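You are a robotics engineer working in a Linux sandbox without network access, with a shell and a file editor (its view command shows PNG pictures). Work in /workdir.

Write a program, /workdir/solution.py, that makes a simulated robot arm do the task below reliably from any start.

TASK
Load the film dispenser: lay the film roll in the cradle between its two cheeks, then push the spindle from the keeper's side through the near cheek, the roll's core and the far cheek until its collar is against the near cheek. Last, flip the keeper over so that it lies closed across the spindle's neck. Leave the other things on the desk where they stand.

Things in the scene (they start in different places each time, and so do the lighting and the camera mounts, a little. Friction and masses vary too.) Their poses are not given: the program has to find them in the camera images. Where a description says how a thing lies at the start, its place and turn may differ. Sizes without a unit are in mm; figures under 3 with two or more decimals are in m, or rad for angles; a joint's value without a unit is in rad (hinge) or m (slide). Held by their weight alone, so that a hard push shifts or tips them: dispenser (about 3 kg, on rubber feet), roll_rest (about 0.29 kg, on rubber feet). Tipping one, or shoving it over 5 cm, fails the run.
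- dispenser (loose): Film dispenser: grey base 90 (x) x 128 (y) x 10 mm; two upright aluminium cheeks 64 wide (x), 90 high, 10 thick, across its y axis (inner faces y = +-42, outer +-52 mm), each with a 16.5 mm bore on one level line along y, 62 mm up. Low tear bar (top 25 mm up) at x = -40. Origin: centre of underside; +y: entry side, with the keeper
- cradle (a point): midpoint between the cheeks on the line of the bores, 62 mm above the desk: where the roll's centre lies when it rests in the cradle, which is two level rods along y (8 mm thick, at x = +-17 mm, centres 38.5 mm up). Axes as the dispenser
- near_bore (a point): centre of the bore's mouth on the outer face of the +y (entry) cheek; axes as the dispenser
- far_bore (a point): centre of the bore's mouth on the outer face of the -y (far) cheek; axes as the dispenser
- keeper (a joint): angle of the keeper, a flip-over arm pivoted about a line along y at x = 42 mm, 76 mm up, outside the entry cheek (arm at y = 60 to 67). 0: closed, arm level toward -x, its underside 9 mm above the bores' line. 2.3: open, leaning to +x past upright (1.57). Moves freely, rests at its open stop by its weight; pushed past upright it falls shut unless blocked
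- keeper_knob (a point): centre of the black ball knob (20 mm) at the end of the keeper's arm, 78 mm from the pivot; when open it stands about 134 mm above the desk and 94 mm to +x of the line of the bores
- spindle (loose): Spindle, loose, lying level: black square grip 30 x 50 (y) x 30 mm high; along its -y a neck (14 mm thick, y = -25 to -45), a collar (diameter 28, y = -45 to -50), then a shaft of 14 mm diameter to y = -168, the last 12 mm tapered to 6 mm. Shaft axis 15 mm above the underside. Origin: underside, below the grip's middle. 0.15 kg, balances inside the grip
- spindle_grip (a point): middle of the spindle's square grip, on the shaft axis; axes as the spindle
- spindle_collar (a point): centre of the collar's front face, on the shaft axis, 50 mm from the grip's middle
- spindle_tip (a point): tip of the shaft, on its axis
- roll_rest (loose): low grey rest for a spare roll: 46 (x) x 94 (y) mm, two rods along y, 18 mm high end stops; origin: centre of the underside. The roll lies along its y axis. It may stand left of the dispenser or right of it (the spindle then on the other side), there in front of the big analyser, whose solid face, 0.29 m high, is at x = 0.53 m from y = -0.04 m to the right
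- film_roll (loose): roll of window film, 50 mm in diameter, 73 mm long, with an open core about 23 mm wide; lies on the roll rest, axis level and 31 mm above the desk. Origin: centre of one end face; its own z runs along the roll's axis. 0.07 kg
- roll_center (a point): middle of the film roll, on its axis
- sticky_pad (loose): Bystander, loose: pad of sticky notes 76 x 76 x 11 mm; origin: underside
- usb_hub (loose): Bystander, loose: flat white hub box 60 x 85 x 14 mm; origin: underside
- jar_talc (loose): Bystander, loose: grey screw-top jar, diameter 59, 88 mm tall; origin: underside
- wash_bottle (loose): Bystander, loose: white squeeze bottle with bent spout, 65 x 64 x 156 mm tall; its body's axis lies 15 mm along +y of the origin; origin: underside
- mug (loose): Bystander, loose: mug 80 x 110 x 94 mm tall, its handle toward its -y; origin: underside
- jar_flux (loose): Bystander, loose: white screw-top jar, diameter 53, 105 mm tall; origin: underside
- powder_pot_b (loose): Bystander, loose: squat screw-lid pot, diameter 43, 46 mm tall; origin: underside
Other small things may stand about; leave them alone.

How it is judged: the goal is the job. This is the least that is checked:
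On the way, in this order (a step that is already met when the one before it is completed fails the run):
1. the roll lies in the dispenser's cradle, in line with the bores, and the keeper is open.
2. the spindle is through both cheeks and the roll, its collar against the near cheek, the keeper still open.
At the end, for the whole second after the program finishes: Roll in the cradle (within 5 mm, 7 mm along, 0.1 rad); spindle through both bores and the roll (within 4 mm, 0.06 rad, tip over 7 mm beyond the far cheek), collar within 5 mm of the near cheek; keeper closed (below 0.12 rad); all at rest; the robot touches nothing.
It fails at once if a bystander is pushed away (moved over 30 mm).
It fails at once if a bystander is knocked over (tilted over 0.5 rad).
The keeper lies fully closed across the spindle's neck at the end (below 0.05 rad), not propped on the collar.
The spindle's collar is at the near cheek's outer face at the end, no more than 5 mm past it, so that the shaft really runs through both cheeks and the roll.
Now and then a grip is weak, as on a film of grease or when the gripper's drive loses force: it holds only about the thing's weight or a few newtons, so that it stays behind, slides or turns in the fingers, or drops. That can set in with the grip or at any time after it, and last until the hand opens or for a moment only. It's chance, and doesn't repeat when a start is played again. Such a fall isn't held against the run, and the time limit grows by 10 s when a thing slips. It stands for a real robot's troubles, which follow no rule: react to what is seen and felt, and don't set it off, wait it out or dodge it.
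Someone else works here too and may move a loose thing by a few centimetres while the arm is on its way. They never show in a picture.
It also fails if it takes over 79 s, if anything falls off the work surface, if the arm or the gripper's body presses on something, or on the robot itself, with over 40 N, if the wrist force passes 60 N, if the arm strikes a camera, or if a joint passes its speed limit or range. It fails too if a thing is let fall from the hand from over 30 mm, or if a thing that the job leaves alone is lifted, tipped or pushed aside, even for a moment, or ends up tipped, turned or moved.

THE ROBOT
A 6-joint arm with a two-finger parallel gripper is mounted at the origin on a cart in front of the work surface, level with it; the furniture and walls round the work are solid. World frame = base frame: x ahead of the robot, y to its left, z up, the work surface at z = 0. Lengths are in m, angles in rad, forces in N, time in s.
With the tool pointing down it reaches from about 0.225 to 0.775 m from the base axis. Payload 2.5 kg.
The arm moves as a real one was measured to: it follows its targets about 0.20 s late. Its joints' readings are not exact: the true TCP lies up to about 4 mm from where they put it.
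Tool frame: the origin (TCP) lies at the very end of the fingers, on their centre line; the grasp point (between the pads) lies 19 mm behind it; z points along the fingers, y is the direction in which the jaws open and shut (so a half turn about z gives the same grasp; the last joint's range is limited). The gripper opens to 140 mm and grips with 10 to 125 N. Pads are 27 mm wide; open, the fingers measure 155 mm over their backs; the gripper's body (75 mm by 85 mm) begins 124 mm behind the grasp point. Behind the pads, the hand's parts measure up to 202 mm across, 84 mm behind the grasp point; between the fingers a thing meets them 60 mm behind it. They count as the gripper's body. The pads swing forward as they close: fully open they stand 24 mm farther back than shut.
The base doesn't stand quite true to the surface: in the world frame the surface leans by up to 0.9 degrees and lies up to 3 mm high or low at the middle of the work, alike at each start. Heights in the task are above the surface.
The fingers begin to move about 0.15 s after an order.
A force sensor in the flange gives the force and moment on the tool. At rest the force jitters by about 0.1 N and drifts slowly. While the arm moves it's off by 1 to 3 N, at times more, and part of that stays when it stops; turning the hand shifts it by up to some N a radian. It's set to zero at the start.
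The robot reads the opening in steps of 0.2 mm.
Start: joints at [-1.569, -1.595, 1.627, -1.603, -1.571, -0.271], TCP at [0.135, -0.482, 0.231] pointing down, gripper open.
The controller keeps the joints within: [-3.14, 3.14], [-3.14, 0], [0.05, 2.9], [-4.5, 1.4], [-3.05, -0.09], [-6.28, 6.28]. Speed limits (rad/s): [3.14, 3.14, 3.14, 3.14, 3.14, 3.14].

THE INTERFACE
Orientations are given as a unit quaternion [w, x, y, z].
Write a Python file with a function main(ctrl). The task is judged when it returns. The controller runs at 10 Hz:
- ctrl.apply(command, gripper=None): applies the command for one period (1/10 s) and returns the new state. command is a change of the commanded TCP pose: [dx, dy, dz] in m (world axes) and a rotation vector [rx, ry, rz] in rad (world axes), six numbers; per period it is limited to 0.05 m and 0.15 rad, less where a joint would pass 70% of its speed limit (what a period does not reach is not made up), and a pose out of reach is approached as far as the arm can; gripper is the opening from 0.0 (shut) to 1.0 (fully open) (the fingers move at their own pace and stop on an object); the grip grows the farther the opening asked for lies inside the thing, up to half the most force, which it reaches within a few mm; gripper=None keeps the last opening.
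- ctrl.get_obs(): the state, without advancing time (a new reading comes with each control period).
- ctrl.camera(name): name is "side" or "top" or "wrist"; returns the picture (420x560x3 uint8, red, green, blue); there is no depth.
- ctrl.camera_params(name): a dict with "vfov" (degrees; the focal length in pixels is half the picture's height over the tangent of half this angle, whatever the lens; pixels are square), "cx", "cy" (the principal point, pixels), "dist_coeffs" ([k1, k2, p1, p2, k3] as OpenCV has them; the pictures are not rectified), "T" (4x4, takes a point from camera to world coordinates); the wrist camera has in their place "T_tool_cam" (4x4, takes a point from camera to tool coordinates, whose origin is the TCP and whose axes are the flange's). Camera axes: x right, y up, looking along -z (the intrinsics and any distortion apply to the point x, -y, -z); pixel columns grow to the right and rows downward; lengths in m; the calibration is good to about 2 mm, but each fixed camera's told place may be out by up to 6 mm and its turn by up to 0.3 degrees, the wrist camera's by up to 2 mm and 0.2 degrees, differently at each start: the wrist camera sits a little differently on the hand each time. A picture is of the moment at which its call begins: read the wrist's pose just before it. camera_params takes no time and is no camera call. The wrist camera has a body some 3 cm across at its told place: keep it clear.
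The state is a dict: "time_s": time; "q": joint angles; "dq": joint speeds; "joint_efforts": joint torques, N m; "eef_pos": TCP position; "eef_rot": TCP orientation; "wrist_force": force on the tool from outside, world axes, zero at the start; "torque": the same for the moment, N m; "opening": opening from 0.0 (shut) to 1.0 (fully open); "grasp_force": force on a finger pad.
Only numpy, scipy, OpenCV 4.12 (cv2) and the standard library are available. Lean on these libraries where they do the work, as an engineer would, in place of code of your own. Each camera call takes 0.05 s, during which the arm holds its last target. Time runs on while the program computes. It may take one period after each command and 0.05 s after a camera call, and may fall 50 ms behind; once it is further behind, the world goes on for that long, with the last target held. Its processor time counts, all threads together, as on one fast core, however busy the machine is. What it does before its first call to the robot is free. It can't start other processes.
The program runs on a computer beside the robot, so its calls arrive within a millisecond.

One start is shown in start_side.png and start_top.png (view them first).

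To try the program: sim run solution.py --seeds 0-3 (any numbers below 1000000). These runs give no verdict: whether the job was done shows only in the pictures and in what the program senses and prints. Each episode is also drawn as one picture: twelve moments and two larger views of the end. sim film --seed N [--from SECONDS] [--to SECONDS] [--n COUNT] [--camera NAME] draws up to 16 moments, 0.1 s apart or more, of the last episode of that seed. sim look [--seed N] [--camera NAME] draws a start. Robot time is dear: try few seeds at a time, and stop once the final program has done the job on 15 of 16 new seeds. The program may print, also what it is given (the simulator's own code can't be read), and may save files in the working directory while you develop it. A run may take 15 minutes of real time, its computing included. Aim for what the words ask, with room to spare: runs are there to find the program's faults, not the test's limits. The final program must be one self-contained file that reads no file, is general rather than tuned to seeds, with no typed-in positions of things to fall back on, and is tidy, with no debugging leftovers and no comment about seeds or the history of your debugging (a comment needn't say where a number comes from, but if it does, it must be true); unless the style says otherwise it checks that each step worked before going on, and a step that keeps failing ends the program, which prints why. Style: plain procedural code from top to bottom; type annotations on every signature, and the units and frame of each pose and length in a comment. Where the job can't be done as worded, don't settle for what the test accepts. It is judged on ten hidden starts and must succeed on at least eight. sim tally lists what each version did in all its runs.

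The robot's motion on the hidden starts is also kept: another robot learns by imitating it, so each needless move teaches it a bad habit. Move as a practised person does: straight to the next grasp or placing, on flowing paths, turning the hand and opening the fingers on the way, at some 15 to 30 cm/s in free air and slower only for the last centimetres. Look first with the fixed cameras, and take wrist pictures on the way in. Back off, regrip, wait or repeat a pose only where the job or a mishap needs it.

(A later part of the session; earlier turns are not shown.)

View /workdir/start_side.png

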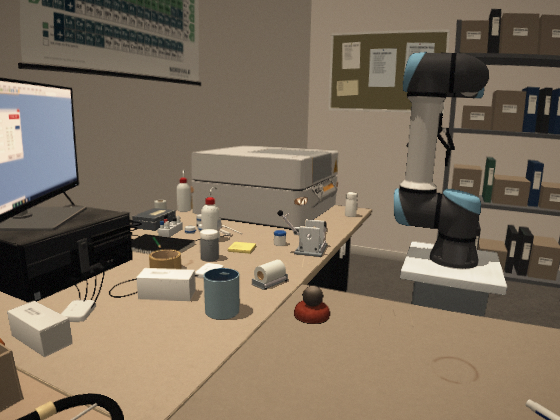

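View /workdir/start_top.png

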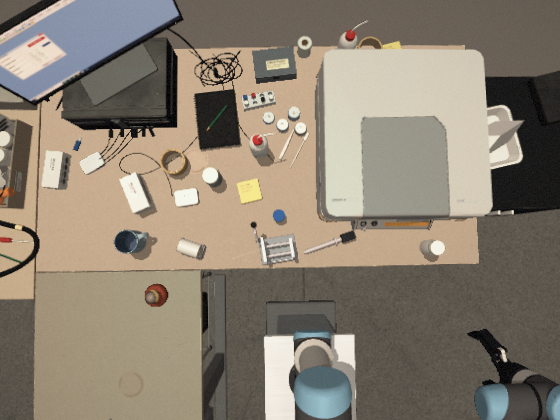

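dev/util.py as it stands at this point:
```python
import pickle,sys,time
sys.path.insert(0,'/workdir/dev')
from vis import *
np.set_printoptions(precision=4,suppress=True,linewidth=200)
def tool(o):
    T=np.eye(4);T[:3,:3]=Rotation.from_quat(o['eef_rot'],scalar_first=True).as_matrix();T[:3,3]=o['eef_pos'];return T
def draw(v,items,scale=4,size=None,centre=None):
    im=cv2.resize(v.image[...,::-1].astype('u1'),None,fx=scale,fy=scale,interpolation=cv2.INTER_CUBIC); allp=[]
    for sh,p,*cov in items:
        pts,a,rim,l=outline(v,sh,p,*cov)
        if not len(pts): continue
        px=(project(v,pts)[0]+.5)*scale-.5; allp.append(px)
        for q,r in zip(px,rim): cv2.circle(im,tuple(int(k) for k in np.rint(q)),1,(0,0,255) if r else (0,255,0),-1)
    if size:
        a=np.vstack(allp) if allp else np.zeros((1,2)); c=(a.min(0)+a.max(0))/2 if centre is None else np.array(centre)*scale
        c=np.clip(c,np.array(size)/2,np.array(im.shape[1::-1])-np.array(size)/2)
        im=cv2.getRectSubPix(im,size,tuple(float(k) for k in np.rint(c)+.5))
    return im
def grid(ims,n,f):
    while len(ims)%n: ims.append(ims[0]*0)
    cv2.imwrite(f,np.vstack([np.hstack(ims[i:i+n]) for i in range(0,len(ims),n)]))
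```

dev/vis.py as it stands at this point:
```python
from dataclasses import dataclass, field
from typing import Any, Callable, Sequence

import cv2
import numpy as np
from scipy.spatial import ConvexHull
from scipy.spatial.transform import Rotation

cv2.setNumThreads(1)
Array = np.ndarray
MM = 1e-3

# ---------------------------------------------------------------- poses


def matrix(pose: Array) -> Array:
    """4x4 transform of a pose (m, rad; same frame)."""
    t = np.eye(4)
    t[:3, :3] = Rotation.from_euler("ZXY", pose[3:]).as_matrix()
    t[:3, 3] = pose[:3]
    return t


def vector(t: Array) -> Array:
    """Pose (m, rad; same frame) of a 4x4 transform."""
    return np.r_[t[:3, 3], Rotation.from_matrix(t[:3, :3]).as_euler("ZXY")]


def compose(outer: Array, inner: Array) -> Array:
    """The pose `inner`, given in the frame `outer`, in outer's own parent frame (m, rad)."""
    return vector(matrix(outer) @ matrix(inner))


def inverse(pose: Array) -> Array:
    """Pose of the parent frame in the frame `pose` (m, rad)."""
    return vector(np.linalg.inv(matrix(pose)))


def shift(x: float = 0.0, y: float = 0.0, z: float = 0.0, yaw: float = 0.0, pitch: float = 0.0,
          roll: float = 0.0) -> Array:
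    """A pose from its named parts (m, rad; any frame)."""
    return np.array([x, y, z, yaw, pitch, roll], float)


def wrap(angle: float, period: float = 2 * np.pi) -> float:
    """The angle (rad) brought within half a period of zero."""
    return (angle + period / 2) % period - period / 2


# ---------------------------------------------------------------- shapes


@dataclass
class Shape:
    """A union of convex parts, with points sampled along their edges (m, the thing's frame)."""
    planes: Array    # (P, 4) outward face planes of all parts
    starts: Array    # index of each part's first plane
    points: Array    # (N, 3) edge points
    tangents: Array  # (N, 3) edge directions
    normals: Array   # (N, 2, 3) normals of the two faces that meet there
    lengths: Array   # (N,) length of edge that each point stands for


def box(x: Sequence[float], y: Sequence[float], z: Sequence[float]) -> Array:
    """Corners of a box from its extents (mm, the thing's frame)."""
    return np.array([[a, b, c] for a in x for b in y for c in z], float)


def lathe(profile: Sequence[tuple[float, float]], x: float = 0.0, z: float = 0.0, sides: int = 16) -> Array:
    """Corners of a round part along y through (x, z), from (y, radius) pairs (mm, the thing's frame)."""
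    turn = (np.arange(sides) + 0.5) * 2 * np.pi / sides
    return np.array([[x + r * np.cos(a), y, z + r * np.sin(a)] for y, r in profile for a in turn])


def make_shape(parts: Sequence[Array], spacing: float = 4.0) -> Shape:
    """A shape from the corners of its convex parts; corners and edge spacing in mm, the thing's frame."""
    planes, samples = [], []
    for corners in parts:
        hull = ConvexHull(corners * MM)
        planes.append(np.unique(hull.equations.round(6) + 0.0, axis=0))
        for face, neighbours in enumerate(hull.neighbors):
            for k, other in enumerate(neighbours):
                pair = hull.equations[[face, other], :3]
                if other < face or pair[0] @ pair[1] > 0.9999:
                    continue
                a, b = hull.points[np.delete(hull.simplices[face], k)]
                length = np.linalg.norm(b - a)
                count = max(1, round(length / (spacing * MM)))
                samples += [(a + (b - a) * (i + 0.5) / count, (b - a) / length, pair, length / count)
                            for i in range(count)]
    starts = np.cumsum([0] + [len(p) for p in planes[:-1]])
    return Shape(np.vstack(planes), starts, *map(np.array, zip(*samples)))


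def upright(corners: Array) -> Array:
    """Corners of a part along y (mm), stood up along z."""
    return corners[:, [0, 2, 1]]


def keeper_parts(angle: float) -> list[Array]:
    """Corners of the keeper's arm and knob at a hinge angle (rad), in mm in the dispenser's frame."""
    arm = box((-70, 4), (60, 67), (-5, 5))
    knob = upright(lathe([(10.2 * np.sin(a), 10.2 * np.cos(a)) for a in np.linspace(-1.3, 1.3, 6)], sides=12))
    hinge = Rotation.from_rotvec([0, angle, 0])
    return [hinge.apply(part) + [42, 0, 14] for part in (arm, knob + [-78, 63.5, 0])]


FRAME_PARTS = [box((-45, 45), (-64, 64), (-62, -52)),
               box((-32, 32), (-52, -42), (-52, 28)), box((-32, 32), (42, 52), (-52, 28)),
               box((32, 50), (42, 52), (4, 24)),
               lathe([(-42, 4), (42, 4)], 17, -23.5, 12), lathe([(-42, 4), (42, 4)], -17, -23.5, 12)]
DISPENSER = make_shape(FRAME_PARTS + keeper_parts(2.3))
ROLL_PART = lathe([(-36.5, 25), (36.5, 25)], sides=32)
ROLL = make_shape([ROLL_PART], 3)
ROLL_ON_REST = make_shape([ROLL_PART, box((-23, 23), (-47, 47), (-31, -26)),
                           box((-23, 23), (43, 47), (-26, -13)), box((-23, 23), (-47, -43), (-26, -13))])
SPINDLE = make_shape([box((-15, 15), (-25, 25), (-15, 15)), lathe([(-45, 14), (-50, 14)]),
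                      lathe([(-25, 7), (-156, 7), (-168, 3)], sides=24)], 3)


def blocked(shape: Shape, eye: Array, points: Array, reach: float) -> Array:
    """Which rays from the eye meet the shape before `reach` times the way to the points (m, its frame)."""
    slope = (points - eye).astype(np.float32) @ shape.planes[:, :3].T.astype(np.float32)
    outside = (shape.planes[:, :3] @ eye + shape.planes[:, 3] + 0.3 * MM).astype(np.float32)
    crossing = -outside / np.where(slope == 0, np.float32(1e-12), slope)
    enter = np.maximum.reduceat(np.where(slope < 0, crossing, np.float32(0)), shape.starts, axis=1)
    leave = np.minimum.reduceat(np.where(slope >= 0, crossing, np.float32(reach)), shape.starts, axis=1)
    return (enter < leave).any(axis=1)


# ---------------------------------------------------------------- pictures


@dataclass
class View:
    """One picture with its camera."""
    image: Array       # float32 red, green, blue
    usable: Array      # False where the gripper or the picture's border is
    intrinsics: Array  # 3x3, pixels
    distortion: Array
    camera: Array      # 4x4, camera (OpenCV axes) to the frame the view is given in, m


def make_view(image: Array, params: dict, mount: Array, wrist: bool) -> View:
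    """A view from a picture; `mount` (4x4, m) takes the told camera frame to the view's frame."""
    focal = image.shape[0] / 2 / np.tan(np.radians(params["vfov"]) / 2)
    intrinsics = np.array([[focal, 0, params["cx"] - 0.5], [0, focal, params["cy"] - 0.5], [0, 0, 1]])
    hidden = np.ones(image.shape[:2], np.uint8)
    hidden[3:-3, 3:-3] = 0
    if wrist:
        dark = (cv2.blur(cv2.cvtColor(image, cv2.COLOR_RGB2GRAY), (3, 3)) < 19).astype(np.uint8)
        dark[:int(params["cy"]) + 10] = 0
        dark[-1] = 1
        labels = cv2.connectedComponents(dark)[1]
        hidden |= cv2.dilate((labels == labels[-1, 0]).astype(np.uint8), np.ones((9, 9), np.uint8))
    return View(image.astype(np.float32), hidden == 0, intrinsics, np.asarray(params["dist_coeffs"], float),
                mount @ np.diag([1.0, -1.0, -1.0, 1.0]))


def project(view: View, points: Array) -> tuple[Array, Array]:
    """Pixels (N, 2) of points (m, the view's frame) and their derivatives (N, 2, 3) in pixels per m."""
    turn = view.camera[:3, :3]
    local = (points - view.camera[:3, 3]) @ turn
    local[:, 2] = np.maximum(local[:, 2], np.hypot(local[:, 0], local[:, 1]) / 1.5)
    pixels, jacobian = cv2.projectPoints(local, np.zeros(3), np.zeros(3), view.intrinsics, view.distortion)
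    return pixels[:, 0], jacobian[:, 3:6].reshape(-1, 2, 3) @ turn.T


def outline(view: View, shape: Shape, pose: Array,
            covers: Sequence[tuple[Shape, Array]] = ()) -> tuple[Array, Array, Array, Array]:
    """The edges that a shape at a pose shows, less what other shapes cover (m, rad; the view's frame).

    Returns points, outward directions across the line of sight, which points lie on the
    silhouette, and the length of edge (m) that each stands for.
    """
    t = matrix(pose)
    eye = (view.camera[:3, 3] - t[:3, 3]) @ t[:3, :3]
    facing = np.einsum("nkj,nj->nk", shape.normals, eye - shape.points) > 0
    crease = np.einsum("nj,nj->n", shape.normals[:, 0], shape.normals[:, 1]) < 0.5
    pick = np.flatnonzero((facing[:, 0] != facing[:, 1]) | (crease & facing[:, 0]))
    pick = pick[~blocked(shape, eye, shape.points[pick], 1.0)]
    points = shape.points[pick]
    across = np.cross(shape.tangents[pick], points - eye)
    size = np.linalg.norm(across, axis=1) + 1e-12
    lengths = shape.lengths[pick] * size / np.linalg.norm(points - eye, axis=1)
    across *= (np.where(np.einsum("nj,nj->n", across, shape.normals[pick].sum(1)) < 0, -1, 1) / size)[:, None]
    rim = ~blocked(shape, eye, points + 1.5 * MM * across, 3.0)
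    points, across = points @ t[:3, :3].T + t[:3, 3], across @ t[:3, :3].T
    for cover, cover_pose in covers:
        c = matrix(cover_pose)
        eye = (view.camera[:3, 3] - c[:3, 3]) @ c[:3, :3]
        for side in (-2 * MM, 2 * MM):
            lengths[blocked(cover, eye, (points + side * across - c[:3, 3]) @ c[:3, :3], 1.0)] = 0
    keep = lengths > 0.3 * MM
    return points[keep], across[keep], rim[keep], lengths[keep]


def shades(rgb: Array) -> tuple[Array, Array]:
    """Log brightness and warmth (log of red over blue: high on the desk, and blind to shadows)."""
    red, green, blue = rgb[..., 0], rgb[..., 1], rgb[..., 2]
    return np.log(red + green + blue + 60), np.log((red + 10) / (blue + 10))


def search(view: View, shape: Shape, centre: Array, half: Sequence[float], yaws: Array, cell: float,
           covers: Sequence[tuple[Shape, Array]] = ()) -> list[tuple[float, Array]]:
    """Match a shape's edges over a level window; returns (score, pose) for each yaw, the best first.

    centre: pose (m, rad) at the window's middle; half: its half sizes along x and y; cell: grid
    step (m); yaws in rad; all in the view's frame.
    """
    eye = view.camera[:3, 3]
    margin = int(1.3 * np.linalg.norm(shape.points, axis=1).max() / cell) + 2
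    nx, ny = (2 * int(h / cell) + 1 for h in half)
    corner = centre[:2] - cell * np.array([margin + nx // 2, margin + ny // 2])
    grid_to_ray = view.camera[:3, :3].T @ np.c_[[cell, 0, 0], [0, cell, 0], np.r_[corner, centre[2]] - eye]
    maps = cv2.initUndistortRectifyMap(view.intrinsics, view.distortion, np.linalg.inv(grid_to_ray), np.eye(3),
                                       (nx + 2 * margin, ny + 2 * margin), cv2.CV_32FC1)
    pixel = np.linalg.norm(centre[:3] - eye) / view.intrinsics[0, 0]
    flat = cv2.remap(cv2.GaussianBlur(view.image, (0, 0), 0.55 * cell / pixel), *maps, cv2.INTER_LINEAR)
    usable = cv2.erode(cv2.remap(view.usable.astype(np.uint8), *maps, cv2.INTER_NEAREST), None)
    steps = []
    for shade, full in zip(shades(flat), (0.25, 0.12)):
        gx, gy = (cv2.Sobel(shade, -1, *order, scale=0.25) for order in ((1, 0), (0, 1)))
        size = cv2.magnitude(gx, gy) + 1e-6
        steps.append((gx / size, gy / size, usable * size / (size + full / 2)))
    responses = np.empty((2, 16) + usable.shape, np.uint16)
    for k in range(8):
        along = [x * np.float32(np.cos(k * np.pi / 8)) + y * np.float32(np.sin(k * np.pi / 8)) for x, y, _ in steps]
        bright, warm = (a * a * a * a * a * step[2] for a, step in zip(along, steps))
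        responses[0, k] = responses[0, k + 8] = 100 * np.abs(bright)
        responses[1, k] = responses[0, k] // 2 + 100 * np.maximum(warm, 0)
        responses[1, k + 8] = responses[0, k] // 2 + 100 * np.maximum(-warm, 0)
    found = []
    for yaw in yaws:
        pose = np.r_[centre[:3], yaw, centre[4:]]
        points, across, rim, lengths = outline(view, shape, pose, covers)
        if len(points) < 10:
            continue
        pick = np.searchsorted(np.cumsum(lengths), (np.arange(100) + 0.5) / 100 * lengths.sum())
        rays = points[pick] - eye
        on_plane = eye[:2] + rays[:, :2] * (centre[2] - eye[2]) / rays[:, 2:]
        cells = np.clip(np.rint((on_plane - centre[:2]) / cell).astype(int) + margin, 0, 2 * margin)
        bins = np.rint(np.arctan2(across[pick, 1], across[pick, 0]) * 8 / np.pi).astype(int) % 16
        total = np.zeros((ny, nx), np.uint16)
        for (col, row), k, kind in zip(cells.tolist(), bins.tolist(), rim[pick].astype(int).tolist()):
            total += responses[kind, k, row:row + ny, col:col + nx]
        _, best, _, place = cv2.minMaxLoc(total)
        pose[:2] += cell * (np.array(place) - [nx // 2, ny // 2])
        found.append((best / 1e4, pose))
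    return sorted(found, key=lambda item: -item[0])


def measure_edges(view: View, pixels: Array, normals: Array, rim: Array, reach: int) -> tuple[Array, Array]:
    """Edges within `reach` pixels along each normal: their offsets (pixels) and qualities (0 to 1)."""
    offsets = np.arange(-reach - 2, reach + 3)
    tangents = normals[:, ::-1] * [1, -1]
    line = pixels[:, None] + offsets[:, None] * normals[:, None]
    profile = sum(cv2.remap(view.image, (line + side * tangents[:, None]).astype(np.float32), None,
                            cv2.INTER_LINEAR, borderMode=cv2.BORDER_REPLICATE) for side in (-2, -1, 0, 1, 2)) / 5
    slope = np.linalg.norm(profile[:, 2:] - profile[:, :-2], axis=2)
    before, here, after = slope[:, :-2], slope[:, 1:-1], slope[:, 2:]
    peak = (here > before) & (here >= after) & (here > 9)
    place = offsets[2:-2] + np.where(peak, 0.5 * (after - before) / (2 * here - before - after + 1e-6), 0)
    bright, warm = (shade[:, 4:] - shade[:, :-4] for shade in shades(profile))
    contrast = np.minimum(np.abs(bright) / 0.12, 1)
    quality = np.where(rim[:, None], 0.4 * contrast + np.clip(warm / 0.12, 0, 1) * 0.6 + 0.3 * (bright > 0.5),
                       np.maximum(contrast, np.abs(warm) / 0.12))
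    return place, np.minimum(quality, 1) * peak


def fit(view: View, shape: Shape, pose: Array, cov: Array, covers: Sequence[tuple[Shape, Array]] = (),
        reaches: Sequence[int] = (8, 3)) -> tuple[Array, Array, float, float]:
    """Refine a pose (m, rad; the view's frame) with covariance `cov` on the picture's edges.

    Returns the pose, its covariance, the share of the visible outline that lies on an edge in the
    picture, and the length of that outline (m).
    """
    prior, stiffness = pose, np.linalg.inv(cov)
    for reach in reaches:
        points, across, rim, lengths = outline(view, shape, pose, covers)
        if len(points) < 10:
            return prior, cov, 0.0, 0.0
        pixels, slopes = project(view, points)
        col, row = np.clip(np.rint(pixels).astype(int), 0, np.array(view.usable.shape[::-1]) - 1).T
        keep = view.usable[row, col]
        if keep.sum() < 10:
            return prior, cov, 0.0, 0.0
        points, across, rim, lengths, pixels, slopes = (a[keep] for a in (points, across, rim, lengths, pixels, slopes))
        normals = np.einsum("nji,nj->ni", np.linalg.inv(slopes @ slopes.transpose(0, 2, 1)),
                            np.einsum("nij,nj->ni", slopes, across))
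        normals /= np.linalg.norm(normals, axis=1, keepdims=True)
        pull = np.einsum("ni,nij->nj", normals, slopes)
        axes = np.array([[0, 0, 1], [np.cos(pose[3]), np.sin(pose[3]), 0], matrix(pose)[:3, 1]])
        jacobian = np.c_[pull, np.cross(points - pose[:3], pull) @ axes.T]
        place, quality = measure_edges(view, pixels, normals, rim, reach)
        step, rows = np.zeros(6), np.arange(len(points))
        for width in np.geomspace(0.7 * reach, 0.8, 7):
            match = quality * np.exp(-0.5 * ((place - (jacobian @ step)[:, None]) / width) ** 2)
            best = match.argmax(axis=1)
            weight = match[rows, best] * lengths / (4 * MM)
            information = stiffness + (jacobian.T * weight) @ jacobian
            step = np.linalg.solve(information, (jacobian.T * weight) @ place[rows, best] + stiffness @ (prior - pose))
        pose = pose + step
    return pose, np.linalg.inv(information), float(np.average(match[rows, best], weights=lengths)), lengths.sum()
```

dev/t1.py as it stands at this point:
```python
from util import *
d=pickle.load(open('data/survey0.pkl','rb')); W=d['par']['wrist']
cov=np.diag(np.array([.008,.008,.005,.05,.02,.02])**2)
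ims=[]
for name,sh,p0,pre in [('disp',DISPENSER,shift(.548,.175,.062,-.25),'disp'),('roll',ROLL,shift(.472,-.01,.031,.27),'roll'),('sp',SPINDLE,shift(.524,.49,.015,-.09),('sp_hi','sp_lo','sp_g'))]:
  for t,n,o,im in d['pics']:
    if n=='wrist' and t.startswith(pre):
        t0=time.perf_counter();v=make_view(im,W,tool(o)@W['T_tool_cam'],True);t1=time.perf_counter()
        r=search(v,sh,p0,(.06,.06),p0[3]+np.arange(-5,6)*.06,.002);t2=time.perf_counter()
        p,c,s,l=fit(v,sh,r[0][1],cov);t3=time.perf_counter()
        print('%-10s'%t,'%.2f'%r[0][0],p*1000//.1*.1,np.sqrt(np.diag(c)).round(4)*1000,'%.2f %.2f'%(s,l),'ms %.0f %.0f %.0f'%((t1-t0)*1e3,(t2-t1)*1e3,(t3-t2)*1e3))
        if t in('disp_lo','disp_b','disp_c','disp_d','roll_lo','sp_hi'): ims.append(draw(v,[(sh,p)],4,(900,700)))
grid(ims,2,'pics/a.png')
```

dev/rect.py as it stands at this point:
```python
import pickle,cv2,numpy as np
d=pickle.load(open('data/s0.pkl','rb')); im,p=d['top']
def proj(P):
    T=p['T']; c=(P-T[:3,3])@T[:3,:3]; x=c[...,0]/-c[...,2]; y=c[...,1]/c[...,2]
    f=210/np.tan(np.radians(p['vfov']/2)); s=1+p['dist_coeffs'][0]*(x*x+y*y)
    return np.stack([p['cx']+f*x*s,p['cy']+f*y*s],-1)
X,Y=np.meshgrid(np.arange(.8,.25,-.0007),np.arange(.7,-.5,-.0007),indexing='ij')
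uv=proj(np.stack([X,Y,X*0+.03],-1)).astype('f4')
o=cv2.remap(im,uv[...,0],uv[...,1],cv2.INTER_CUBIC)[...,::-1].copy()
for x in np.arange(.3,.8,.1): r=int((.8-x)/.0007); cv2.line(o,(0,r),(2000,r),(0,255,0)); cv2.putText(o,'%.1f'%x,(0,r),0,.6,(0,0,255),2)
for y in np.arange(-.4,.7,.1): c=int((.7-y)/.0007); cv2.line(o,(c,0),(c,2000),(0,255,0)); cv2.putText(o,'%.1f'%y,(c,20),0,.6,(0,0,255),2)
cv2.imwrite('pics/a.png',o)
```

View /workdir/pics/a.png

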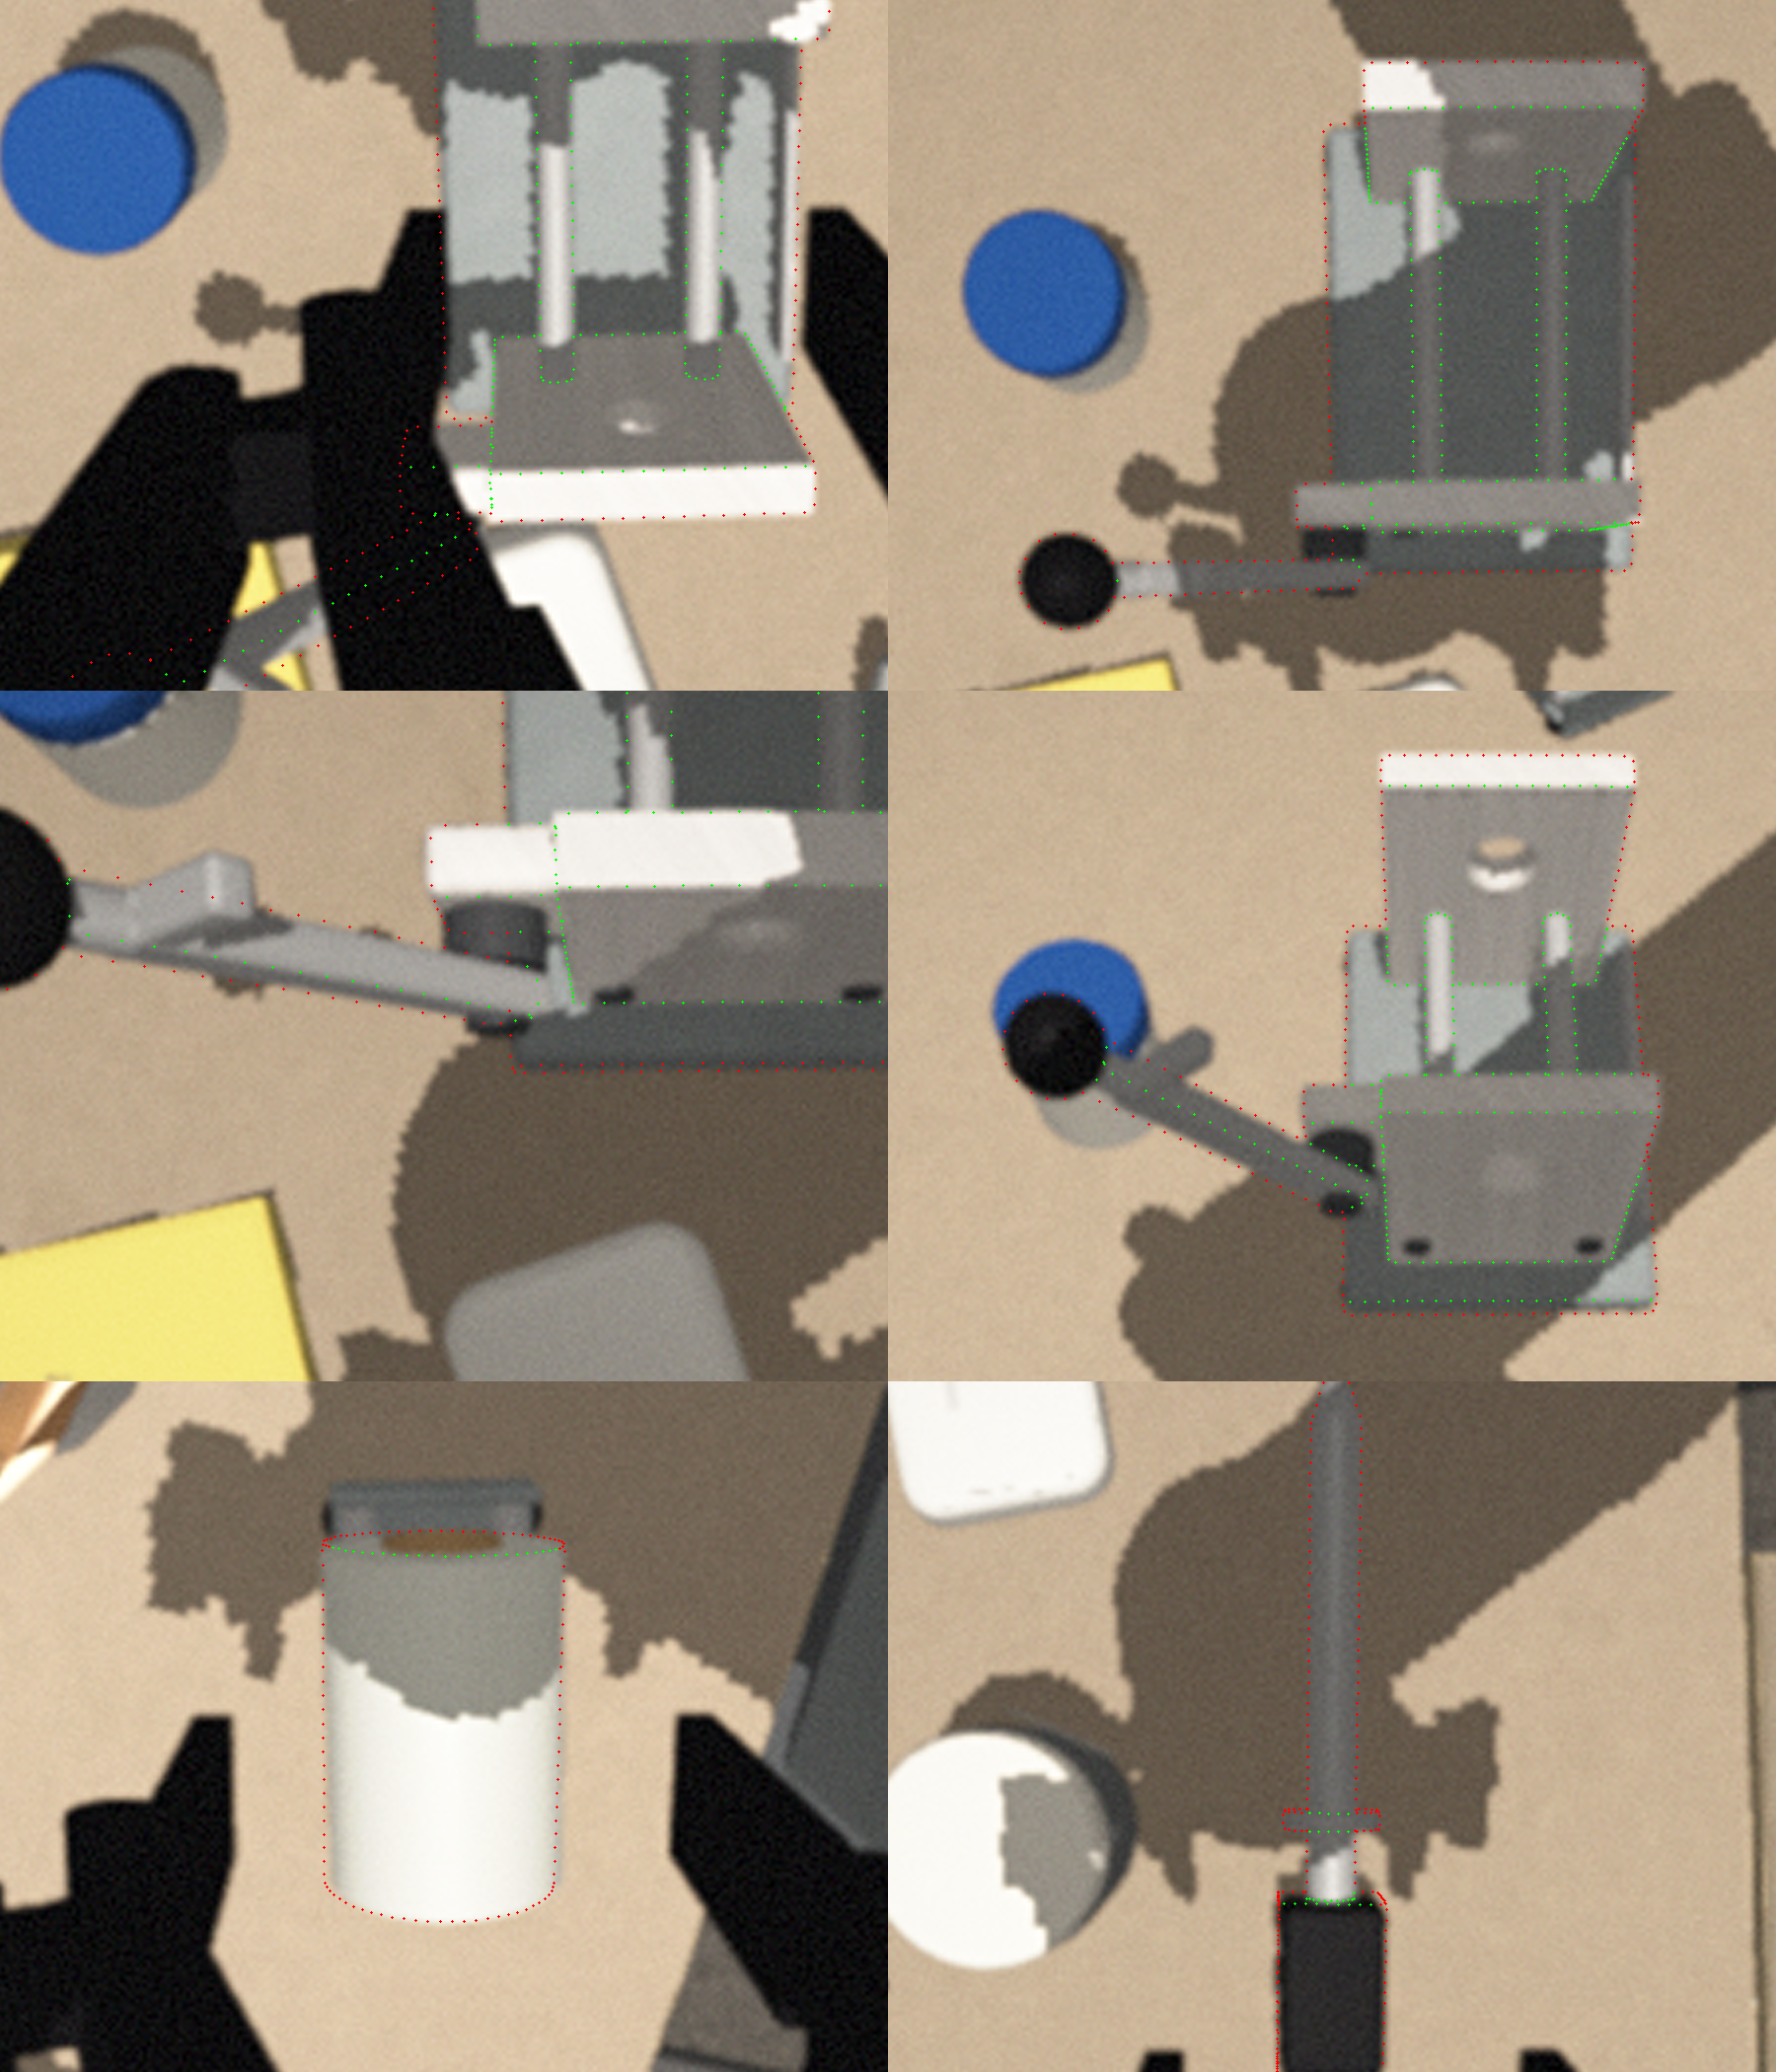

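```bash
cd /workdir; python3 - <<'E'
s=open('dev/vis.py').read()
a=s.index('def measure_edges'); b=s.index('def fit(')
s=s[:a]+'''def peaks(slope: Array, least: float) -> tuple[Array, Array]:
    """Where each row peaks above `least`, and the peaks' fractional offsets (pixels)."""
    before, here, after = slope[:, :-2], slope[:, 1:-1], slope[:, 2:]
    peak = (here > before) & (here >= after) & (here > least)
    return peak, np.where(peak, 0.5 * (after - before) / np.maximum(2 * here - before - after, 1e-6), 0)


def measure_edges(view: View, pixels: Array, normals: Array, rim: Array, reach: int) -> tuple[Array, Array]:
    """Edges within `reach` pixels along each normal: their offsets (pixels) and qualities (0 to 1).

    A silhouette is best placed where the desk's colour begins, which shading does not shift.
    """
    offsets = np.arange(-reach - 2, reach + 3)
    tangents = normals[:, ::-1] * [1, -1]
    line = pixels[:, None] + offsets[:, None] * normals[:, None]
    profile = sum(cv2.remap(view.image, (line + side * tangents[:, None]).astype(np.float32), None,
                            cv2.INTER_LINEAR, borderMode=cv2.BORDER_REPLICATE) for side in (-2, -1, 0, 1, 2)) / 5
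    bright, warm = shades(profile)
    neutral = np.exp(np.median(warm[:, :reach + 1].min(axis=1)) + 0.02)
    bright, warm = bright[:, 4:] - bright[:, :-4], warm[:, 4:] - warm[:, :-4]
    slope = profile[:, 2:] - profile[:, :-2]
    any_peak, any_offset = peaks(np.linalg.norm(slope, axis=2), 9)
    warm_peak, warm_offset = peaks(slope[..., 0] - neutral * slope[..., 2], 4)
    contrast = np.minimum(np.maximum(np.abs(bright), np.abs(warm)) / 0.12, 1)
    quality = np.c_[any_peak * contrast * np.where(rim[:, None] & (bright < 0.6), 0.5, 1.0),
                    warm_peak * np.clip(warm / 0.12, 0, 1) * rim[:, None]]
    return np.c_[offsets[2:-2] + any_offset, offsets[2:-2] + warm_offset], quality


'''+s[b:]
open('dev/vis.py','w').write(s)
E
cat > dev/t2.py <<'E'
from util import *
import vis
d=pickle.load(open('data/survey0.pkl','rb')); W=d['par']['wrist']
cov=np.diag(np.array([.008,.008,.005,.05,.03,.03])**2)
V=lambda pre:[make_view(im,W,tool(o)@W['T_tool_cam'],True) for t,n,o,im in d['pics'] if n=='wrist' and t.startswith(pre)]
def ev(sh,p0,vs,tag):
    r=[fit(v,sh,p0,cov,reaches=(4,3)) for v in vs]; P=np.array([x[0] for x in r])*1e3
    print(tag,'%.3f'%np.mean([x[2] for x in r]),P.mean(0).round(1),P.std(0).round(2))
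vs=V('disp')[3:]
for hx,hy,z0,z1 in [(45,64,-62,-52),(45,64,-60,-52),(45,64,-60,-53),(44.5,63.5,-62,-52),(44.5,63.5,-60,-52),(45,64,-59,-53.5),(44.5,63.5,-61,-53),(44,63,-61,-52)]:
    ev(make_shape([box((-hx,hx),(-hy,hy),(z0,z1))]+FRAME_PARTS[1:]+keeper_parts(2.3)),shift(.5437,.179,.062,-.235,.01,-.015),vs,(hx,hy,z0,z1))
ev(make_shape(FRAME_PARTS[1:]+keeper_parts(2.3)),shift(.5437,.179,.062,-.235,.01,-.015),vs,'nobase')
vs=V(('sp_hi','sp_lo','sp_g'))[3:]
for hx,hy,hz in [(15,25,15),(15,25,13.5),(15,25,12),(14.5,24.5,14.5),(14.5,24.5,13)]:
    ev(make_shape([box((-hx,hx),(-hy,hy),(-hz,hz)), lathe([(-45, 14), (-50, 14)]),lathe([(-25, 7), (-156, 7), (-168, 3)], sides=24)], 3),shift(.5206,.4958,.013,-.095),vs,(hx,hy,hz))
vs=V('roll')[4:]
for r,h in [(25,36.5),(25,36),(25,35.5),(24.7,36.5)]:
    ev(make_shape([lathe([(-h, r), (h, r)], sides=32)],3),shift(.4714,-.01,.03,.268),vs,(r,h))
E
OPENBLAS_NUM_THREADS=1 python3 dev/t2.py
cat > dev/t3.py <<'E'
from util import *
d=pickle.load(open('data/s0.pkl','rb')); P=d['top'][1]
JAR=make_shape([upright(lathe([(-88,29.5),(0,29.5)],sides=32))]); FLUX=make_shape([upright(lathe([(-105,26.5),(0,26.5)],sides=32))]); MUG=make_shape([upright(lathe([(-94,40),(0,40)],sides=32))])
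cov=np.diag(np.array([.008,.008,.003,.1,.005,.005])**2)
ims=[]
for s in range(28):
    im=cv2.imread('looks/top_%d.png'%s)[...,::-1]; v=make_view(im,P,P['T'],False); it=[]; line='%2d'%s
    t0=time.process_time()
    for sh,z,tiles,half,yaws in [(DISPENSER,.062,[(.55,.17)],(.15,.2),np.arange(-.6,.61,.075)),(ROLL_ON_REST,.031,[(.52,-.15),(.52,.42)],(.14,.22),np.arange(-.8,.81,.1)),(SPINDLE,.015,[(.52,.12)],(.17,.55),np.arange(-3.14,3.14,.06)),(JAR,.088,[(.68,.42)],(.2,.25),[0])]:
        c=sorted([r for t in tiles for r in search(v,sh,shift(*t,z),half,yaws,.0035)],key=lambda r:-r[0])
        far=[r[0] for r in c if np.linalg.norm(r[1][:2]-c[0][1][:2])>.03]+[0]
        p,_,q,l=fit(v,sh,c[0][1],cov,reaches=(3,2)); it.append((sh,p)); line+=' | %.2f/%.2f q%.2f %.3f %6.3f %5.2f'%(c[0][0],far[0],q,p[0],p[1],p[3])
    print(line,'%.2f'%(time.process_time()-t0)); ims.append(draw(v,it,1.5,(480,210),(285,220)))
grid(ims,4,'pics/a.png')
E
OPENBLAS_NUM_THREADS=1 python3 dev/t3.py
```

View /workdir/pics/a.png

```text
(45, 64, -62, -52) 0.719 [ 543.5  179.    61.5 -236.8   12.   -13.5] [0.31 0.4  0.89 1.81 2.92 3.75]
(45, 64, -60, -52) 0.722 [ 543.5  179.    61.5 -236.6   12.8  -13.6] [0.3  0.3  0.79 1.47 2.35 3.55]
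(45, 64, -60, -53) 0.731 [ 543.5  179.    61.7 -236.3   13.   -12.8] [0.29 0.27 0.8  1.27 2.24 3.18]
(44.5, 63.5, -62, -52) 0.728 [ 543.6  179.    62.4 -235.9   12.2  -13.8] [0.28 0.27 0.93 1.41 2.82 2.61]
(44.5, 63.5, -60, -52) 0.729 [ 543.6  179.    62.4 -235.6   12.8  -13.9] [0.27 0.25 0.86 1.05 2.96 2.48]
(45, 64, -59, -53.5) 0.736 [ 543.5  179.1   61.8 -236.1   13.3  -12.6] [0.27 0.21 0.7  1.02 2.25 2.85]
(44.5, 63.5, -61, -53) 0.728 [ 543.6  179.    62.5 -235.6   12.6  -13.2] [0.26 0.25 0.91 1.2  2.73 2.36]
(44, 63, -61, -52) 0.702 [ 543.6  179.    63.3 -234.8   12.5  -14.2] [0.26 0.46 1.14 1.32 4.94 2.52]
nobase 0.514 [ 543.5  179.1   62.  -235.9   13.4   -9.9] [0.23 0.26 0.77 1.71 3.51 4.15]
(15, 25, 15) 0.801 [520.6 495.5  13.8 -92.4   1.7  14.2] [ 0.14  0.27  0.58  0.96 10.39  8.9 ]
(15, 25, 13.5) 0.819 [520.7 495.5  15.2 -92.5   9.5  13.1] [0.12 0.27 0.4  0.92 7.42 8.19]
(15, 25, 12) 0.837 [520.7 495.5  16.4 -92.5  15.7  11.5] [0.11 0.3  0.26 0.87 5.07 7.55]
(14.5, 24.5, 14.5) 0.808 [520.9 495.5  16.  -94.1  12.8   2.9] [0.17 0.29 0.61 0.84 8.   5.45]
(14.5, 24.5, 13) 0.822 [520.9 495.3  17.3 -94.1  20.    1.3] [0.15 0.34 0.44 0.79 6.74 4.91]
(25, 36.5) 0.800 [470.8  -9.4  28.2 298.   40.6  -1.9] [ 0.1   0.99  1.03  2.06 27.06  1.89]
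(25, 36) 0.765 [471.   -9.8  30.1 298.4  37.4  -5.9] [ 0.09  0.92  0.68  2.19 27.48  4.86]
(25, 35.5) 0.722 [471.   -9.7  31.1 299.   42.2  -7.6] [ 0.16  0.85  0.6   1.97 32.98  6.53]
(24.7, 36.5) 0.800 [470.9  -9.6  29.7 297.4  40.6   1.9] [ 0.15  1.03  1.05  2.1  27.66  1.16]
 0 | 0.57/0.16 q0.75 0.544  0.175 -0.24 | 0.50/0.49 q0.81 0.471 -0.013  0.28 | 0.67/0.54 q0.86 0.523  0.490 -0.10 | 0.73/0.00 q0.77 0.603  0.439 -0.01 0.42
 1 | 0.58/0.17 q0.84 0.603  0.085  0.34 | 0.65/0.56 q0.83 0.593  0.392 -0.10 | 0.71/0.58 q0.86 0.510 -0.136  0.13 | 0.87/0.00 q0.72 0.720  0.388 -0.00 0.43
 2 | 0.49/0.16 q0.81 0.490  0.082 -0.16 | 0.60/0.57 q0.83 0.520  0.410 -0.02 | 0.64/0.57 q0.84 0.471 -0.094 -0.24 | 0.80/0.00 q0.68 0.772  0.356  0.01 0.41
 3 | 0.50/0.14 q0.73 0.502  0.176  0.12 | 0.55/0.51 q0.81 0.462 -0.043 -0.05 | 0.69/0.56 q0.83 0.553  0.336 -2.77 | 0.76/0.00 q0.69 0.724  0.316  0.01 0.43
 4 | 0.51/0.18 q0.75 0.529  0.192 -0.17 | 0.58/0.58 q0.57 0.609  0.466  0.29 | 0.74/0.58 q0.87 0.441  0.279  3.08 | 0.83/0.00 q0.82 0.724  0.379  0.01 0.42
 5 | 0.59/0.23 q0.76 0.576  0.127 -0.06 | 0.62/0.57 q0.76 0.498 -0.119 -0.04 | 0.73/0.57 q0.81 0.437  0.358  1.26 | 0.74/0.00 q0.74 0.770  0.309 -0.00 0.47
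 6 | 0.50/0.12 q0.80 0.506  0.111 -0.04 | 0.64/0.53 q0.86 0.524  0.458 -0.40 | 0.63/0.57 q0.75 0.447 -0.267  2.47 | 0.72/0.00 q0.68 0.754  0.352  0.00 0.46
 7 | 0.50/0.16 q0.52 0.494  0.088 -0.10 | 0.61/0.60 q0.52 0.646  0.475 -0.38 | 0.71/0.54 q0.87 0.518 -0.151  2.85 | 0.84/0.00 q0.81 0.724  0.368  0.00 0.50
 8 | 0.54/0.20 q0.79 0.540  0.095  0.25 | 0.57/0.57 q0.48 0.601  0.429 -0.38 | 0.66/0.52 q0.74 0.467  0.408 -0.57 | 0.80/0.00 q0.75 0.683  0.335 -0.02 0.50
 9 | 0.55/0.18 q0.84 0.507  0.114  0.20 | 0.64/0.55 q0.87 0.515  0.474 -0.41 | 0.67/0.60 q0.76 0.452 -0.120 -0.42 | 0.69/0.00 q0.75 0.779  0.286  0.00 0.50
10 | 0.49/0.14 q0.74 0.512  0.085 -0.09 | 0.62/0.47 q0.82 0.551  0.416 -0.01 | 0.74/0.53 q0.81 0.454 -0.277 -3.09 | 0.73/0.00 q0.64 0.694  0.373  0.02 0.52
11 | 0.60/0.18 q0.89 0.513  0.102 -0.24 | 0.59/0.53 q0.79 0.473 -0.143  0.12 | 0.69/0.55 q0.82 0.533  0.307 -1.38 | 0.69/0.00 q0.75 0.748  0.293 -0.01 0.53
12 | 0.46/0.13 q0.69 0.537  0.112 -0.17 | 0.62/0.53 q0.85 0.550  0.405 -0.34 | 0.68/0.54 q0.75 0.488 -0.363 -2.50 | 0.79/0.00 q0.74 0.707  0.372 -0.00 0.52
13 | 0.58/0.17 q0.82 0.596  0.114 -0.07 | 0.62/0.48 q0.82 0.513 -0.172 -0.30 | 0.66/0.49 q0.83 0.574  0.294 -0.85 | 0.78/0.00 q0.74 0.779  0.346  0.00 0.46
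14 | 0.57/0.16 q0.85 0.478  0.082  0.30 | 0.63/0.51 q0.84 0.450  0.438  0.13 | 0.75/0.54 q0.82 0.471 -0.336 -3.11 | 0.77/0.00 q0.81 0.659  0.301 -0.00 0.41
15 | 0.58/0.18 q0.79 0.543  0.090 -0.21 | 0.62/0.54 q0.79 0.469 -0.152  0.06 | 0.68/0.55 q0.74 0.653  0.323 -2.23 | 0.80/0.00 q0.79 0.768  0.365  0.00 0.41
16 | 0.49/0.16 q0.80 0.542  0.051  0.20 | 0.63/0.54 q0.78 0.478 -0.129 -0.22 | 0.75/0.57 q0.84 0.525  0.380  0.47 | 0.76/0.00 q0.73 0.726  0.333 -0.00 0.43
17 | 0.58/0.13 q0.80 0.563  0.074 -0.00 | 0.60/0.53 q0.87 0.525  0.432 -0.31 | 0.68/0.51 q0.84 0.506 -0.073 -0.32 | 0.75/0.00 q0.74 0.775  0.330  0.00 0.45
18 | 0.55/0.13 q0.79 0.481  0.162 -0.19 | 0.65/0.42 q0.87 0.495  0.472  0.33 | 0.75/0.56 q0.85 0.467 -0.395  3.05 | 0.70/0.00 q0.70 0.681  0.280  0.00 0.49
19 | 0.54/0.15 q0.75 0.519  0.136 -0.19 | 0.61/0.55 q0.80 0.538  0.436 -0.05 | 0.68/0.55 q0.78 0.461 -0.084 -0.42 | 0.68/0.00 q0.68 0.699  0.299  0.01 0.52
20 | 0.54/0.21 q0.85 0.504  0.090  0.08 | 0.69/0.52 q0.84 0.490  0.401 -0.14 | 0.62/0.55 q0.66 0.465 -0.108 -0.71 | 0.77/0.00 q0.69 0.737  0.357 -0.00 0.46
21 | 0.48/0.18 q0.77 0.537  0.087 -0.22 | 0.61/0.53 q0.80 0.445 -0.173  0.36 | 0.61/0.55 q0.76 0.470  0.205 -2.47 | 0.73/0.00 q0.69 0.716  0.328 -0.00 0.47
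22 | 0.50/0.00 q0.76 0.483  0.054  0.13 | 0.67/0.55 q0.86 0.536  0.421 -0.03 | 0.77/0.56 q0.85 0.423 -0.181  2.67 | 0.76/0.00 q0.71 0.724  0.299  0.02 0.41
23 | 0.56/0.18 q0.86 0.495  0.118 -0.21 | 0.65/0.43 q0.82 0.517  0.417 -0.35 | 0.73/0.54 q0.86 0.440 -0.034  0.12 | 0.78/0.00 q0.70 0.755  0.374 -0.00 0.40
24 | 0.58/0.18 q0.81 0.531  0.178  0.06 | 0.61/0.57 q0.79 0.481 -0.031  0.36 | 0.74/0.56 q0.80 0.619  0.367 -2.41 | 0.72/0.00 q0.79 0.757  0.297 -0.01 0.38
25 | 0.58/0.22 q0.82 0.541  0.170 -0.05 | 0.53/0.52 q0.81 0.491  0.006 -0.12 | 0.70/0.51 q0.77 0.472  0.402  0.45 | 0.75/0.00 q0.69 0.703  0.363  0.00 0.43
26 | 0.54/0.16 q0.86 0.500  0.103  0.18 | 0.63/0.47 q0.86 0.507  0.458  0.37 | 0.66/0.54 q0.83 0.436 -0.178 -0.17 | 0.80/0.00 q0.74 0.695  0.359  0.00 0.40
27 | 0.55/0.15 q0.77 0.517  0.152 -0.08 | 0.63/0.47 q0.88 0.531  0.468  0.27 | 0.70/0.54 q0.86 0.459 -0.045  0.12 | 0.78/0.00 q0.71 0.746  0.351  0.00 0.41
```

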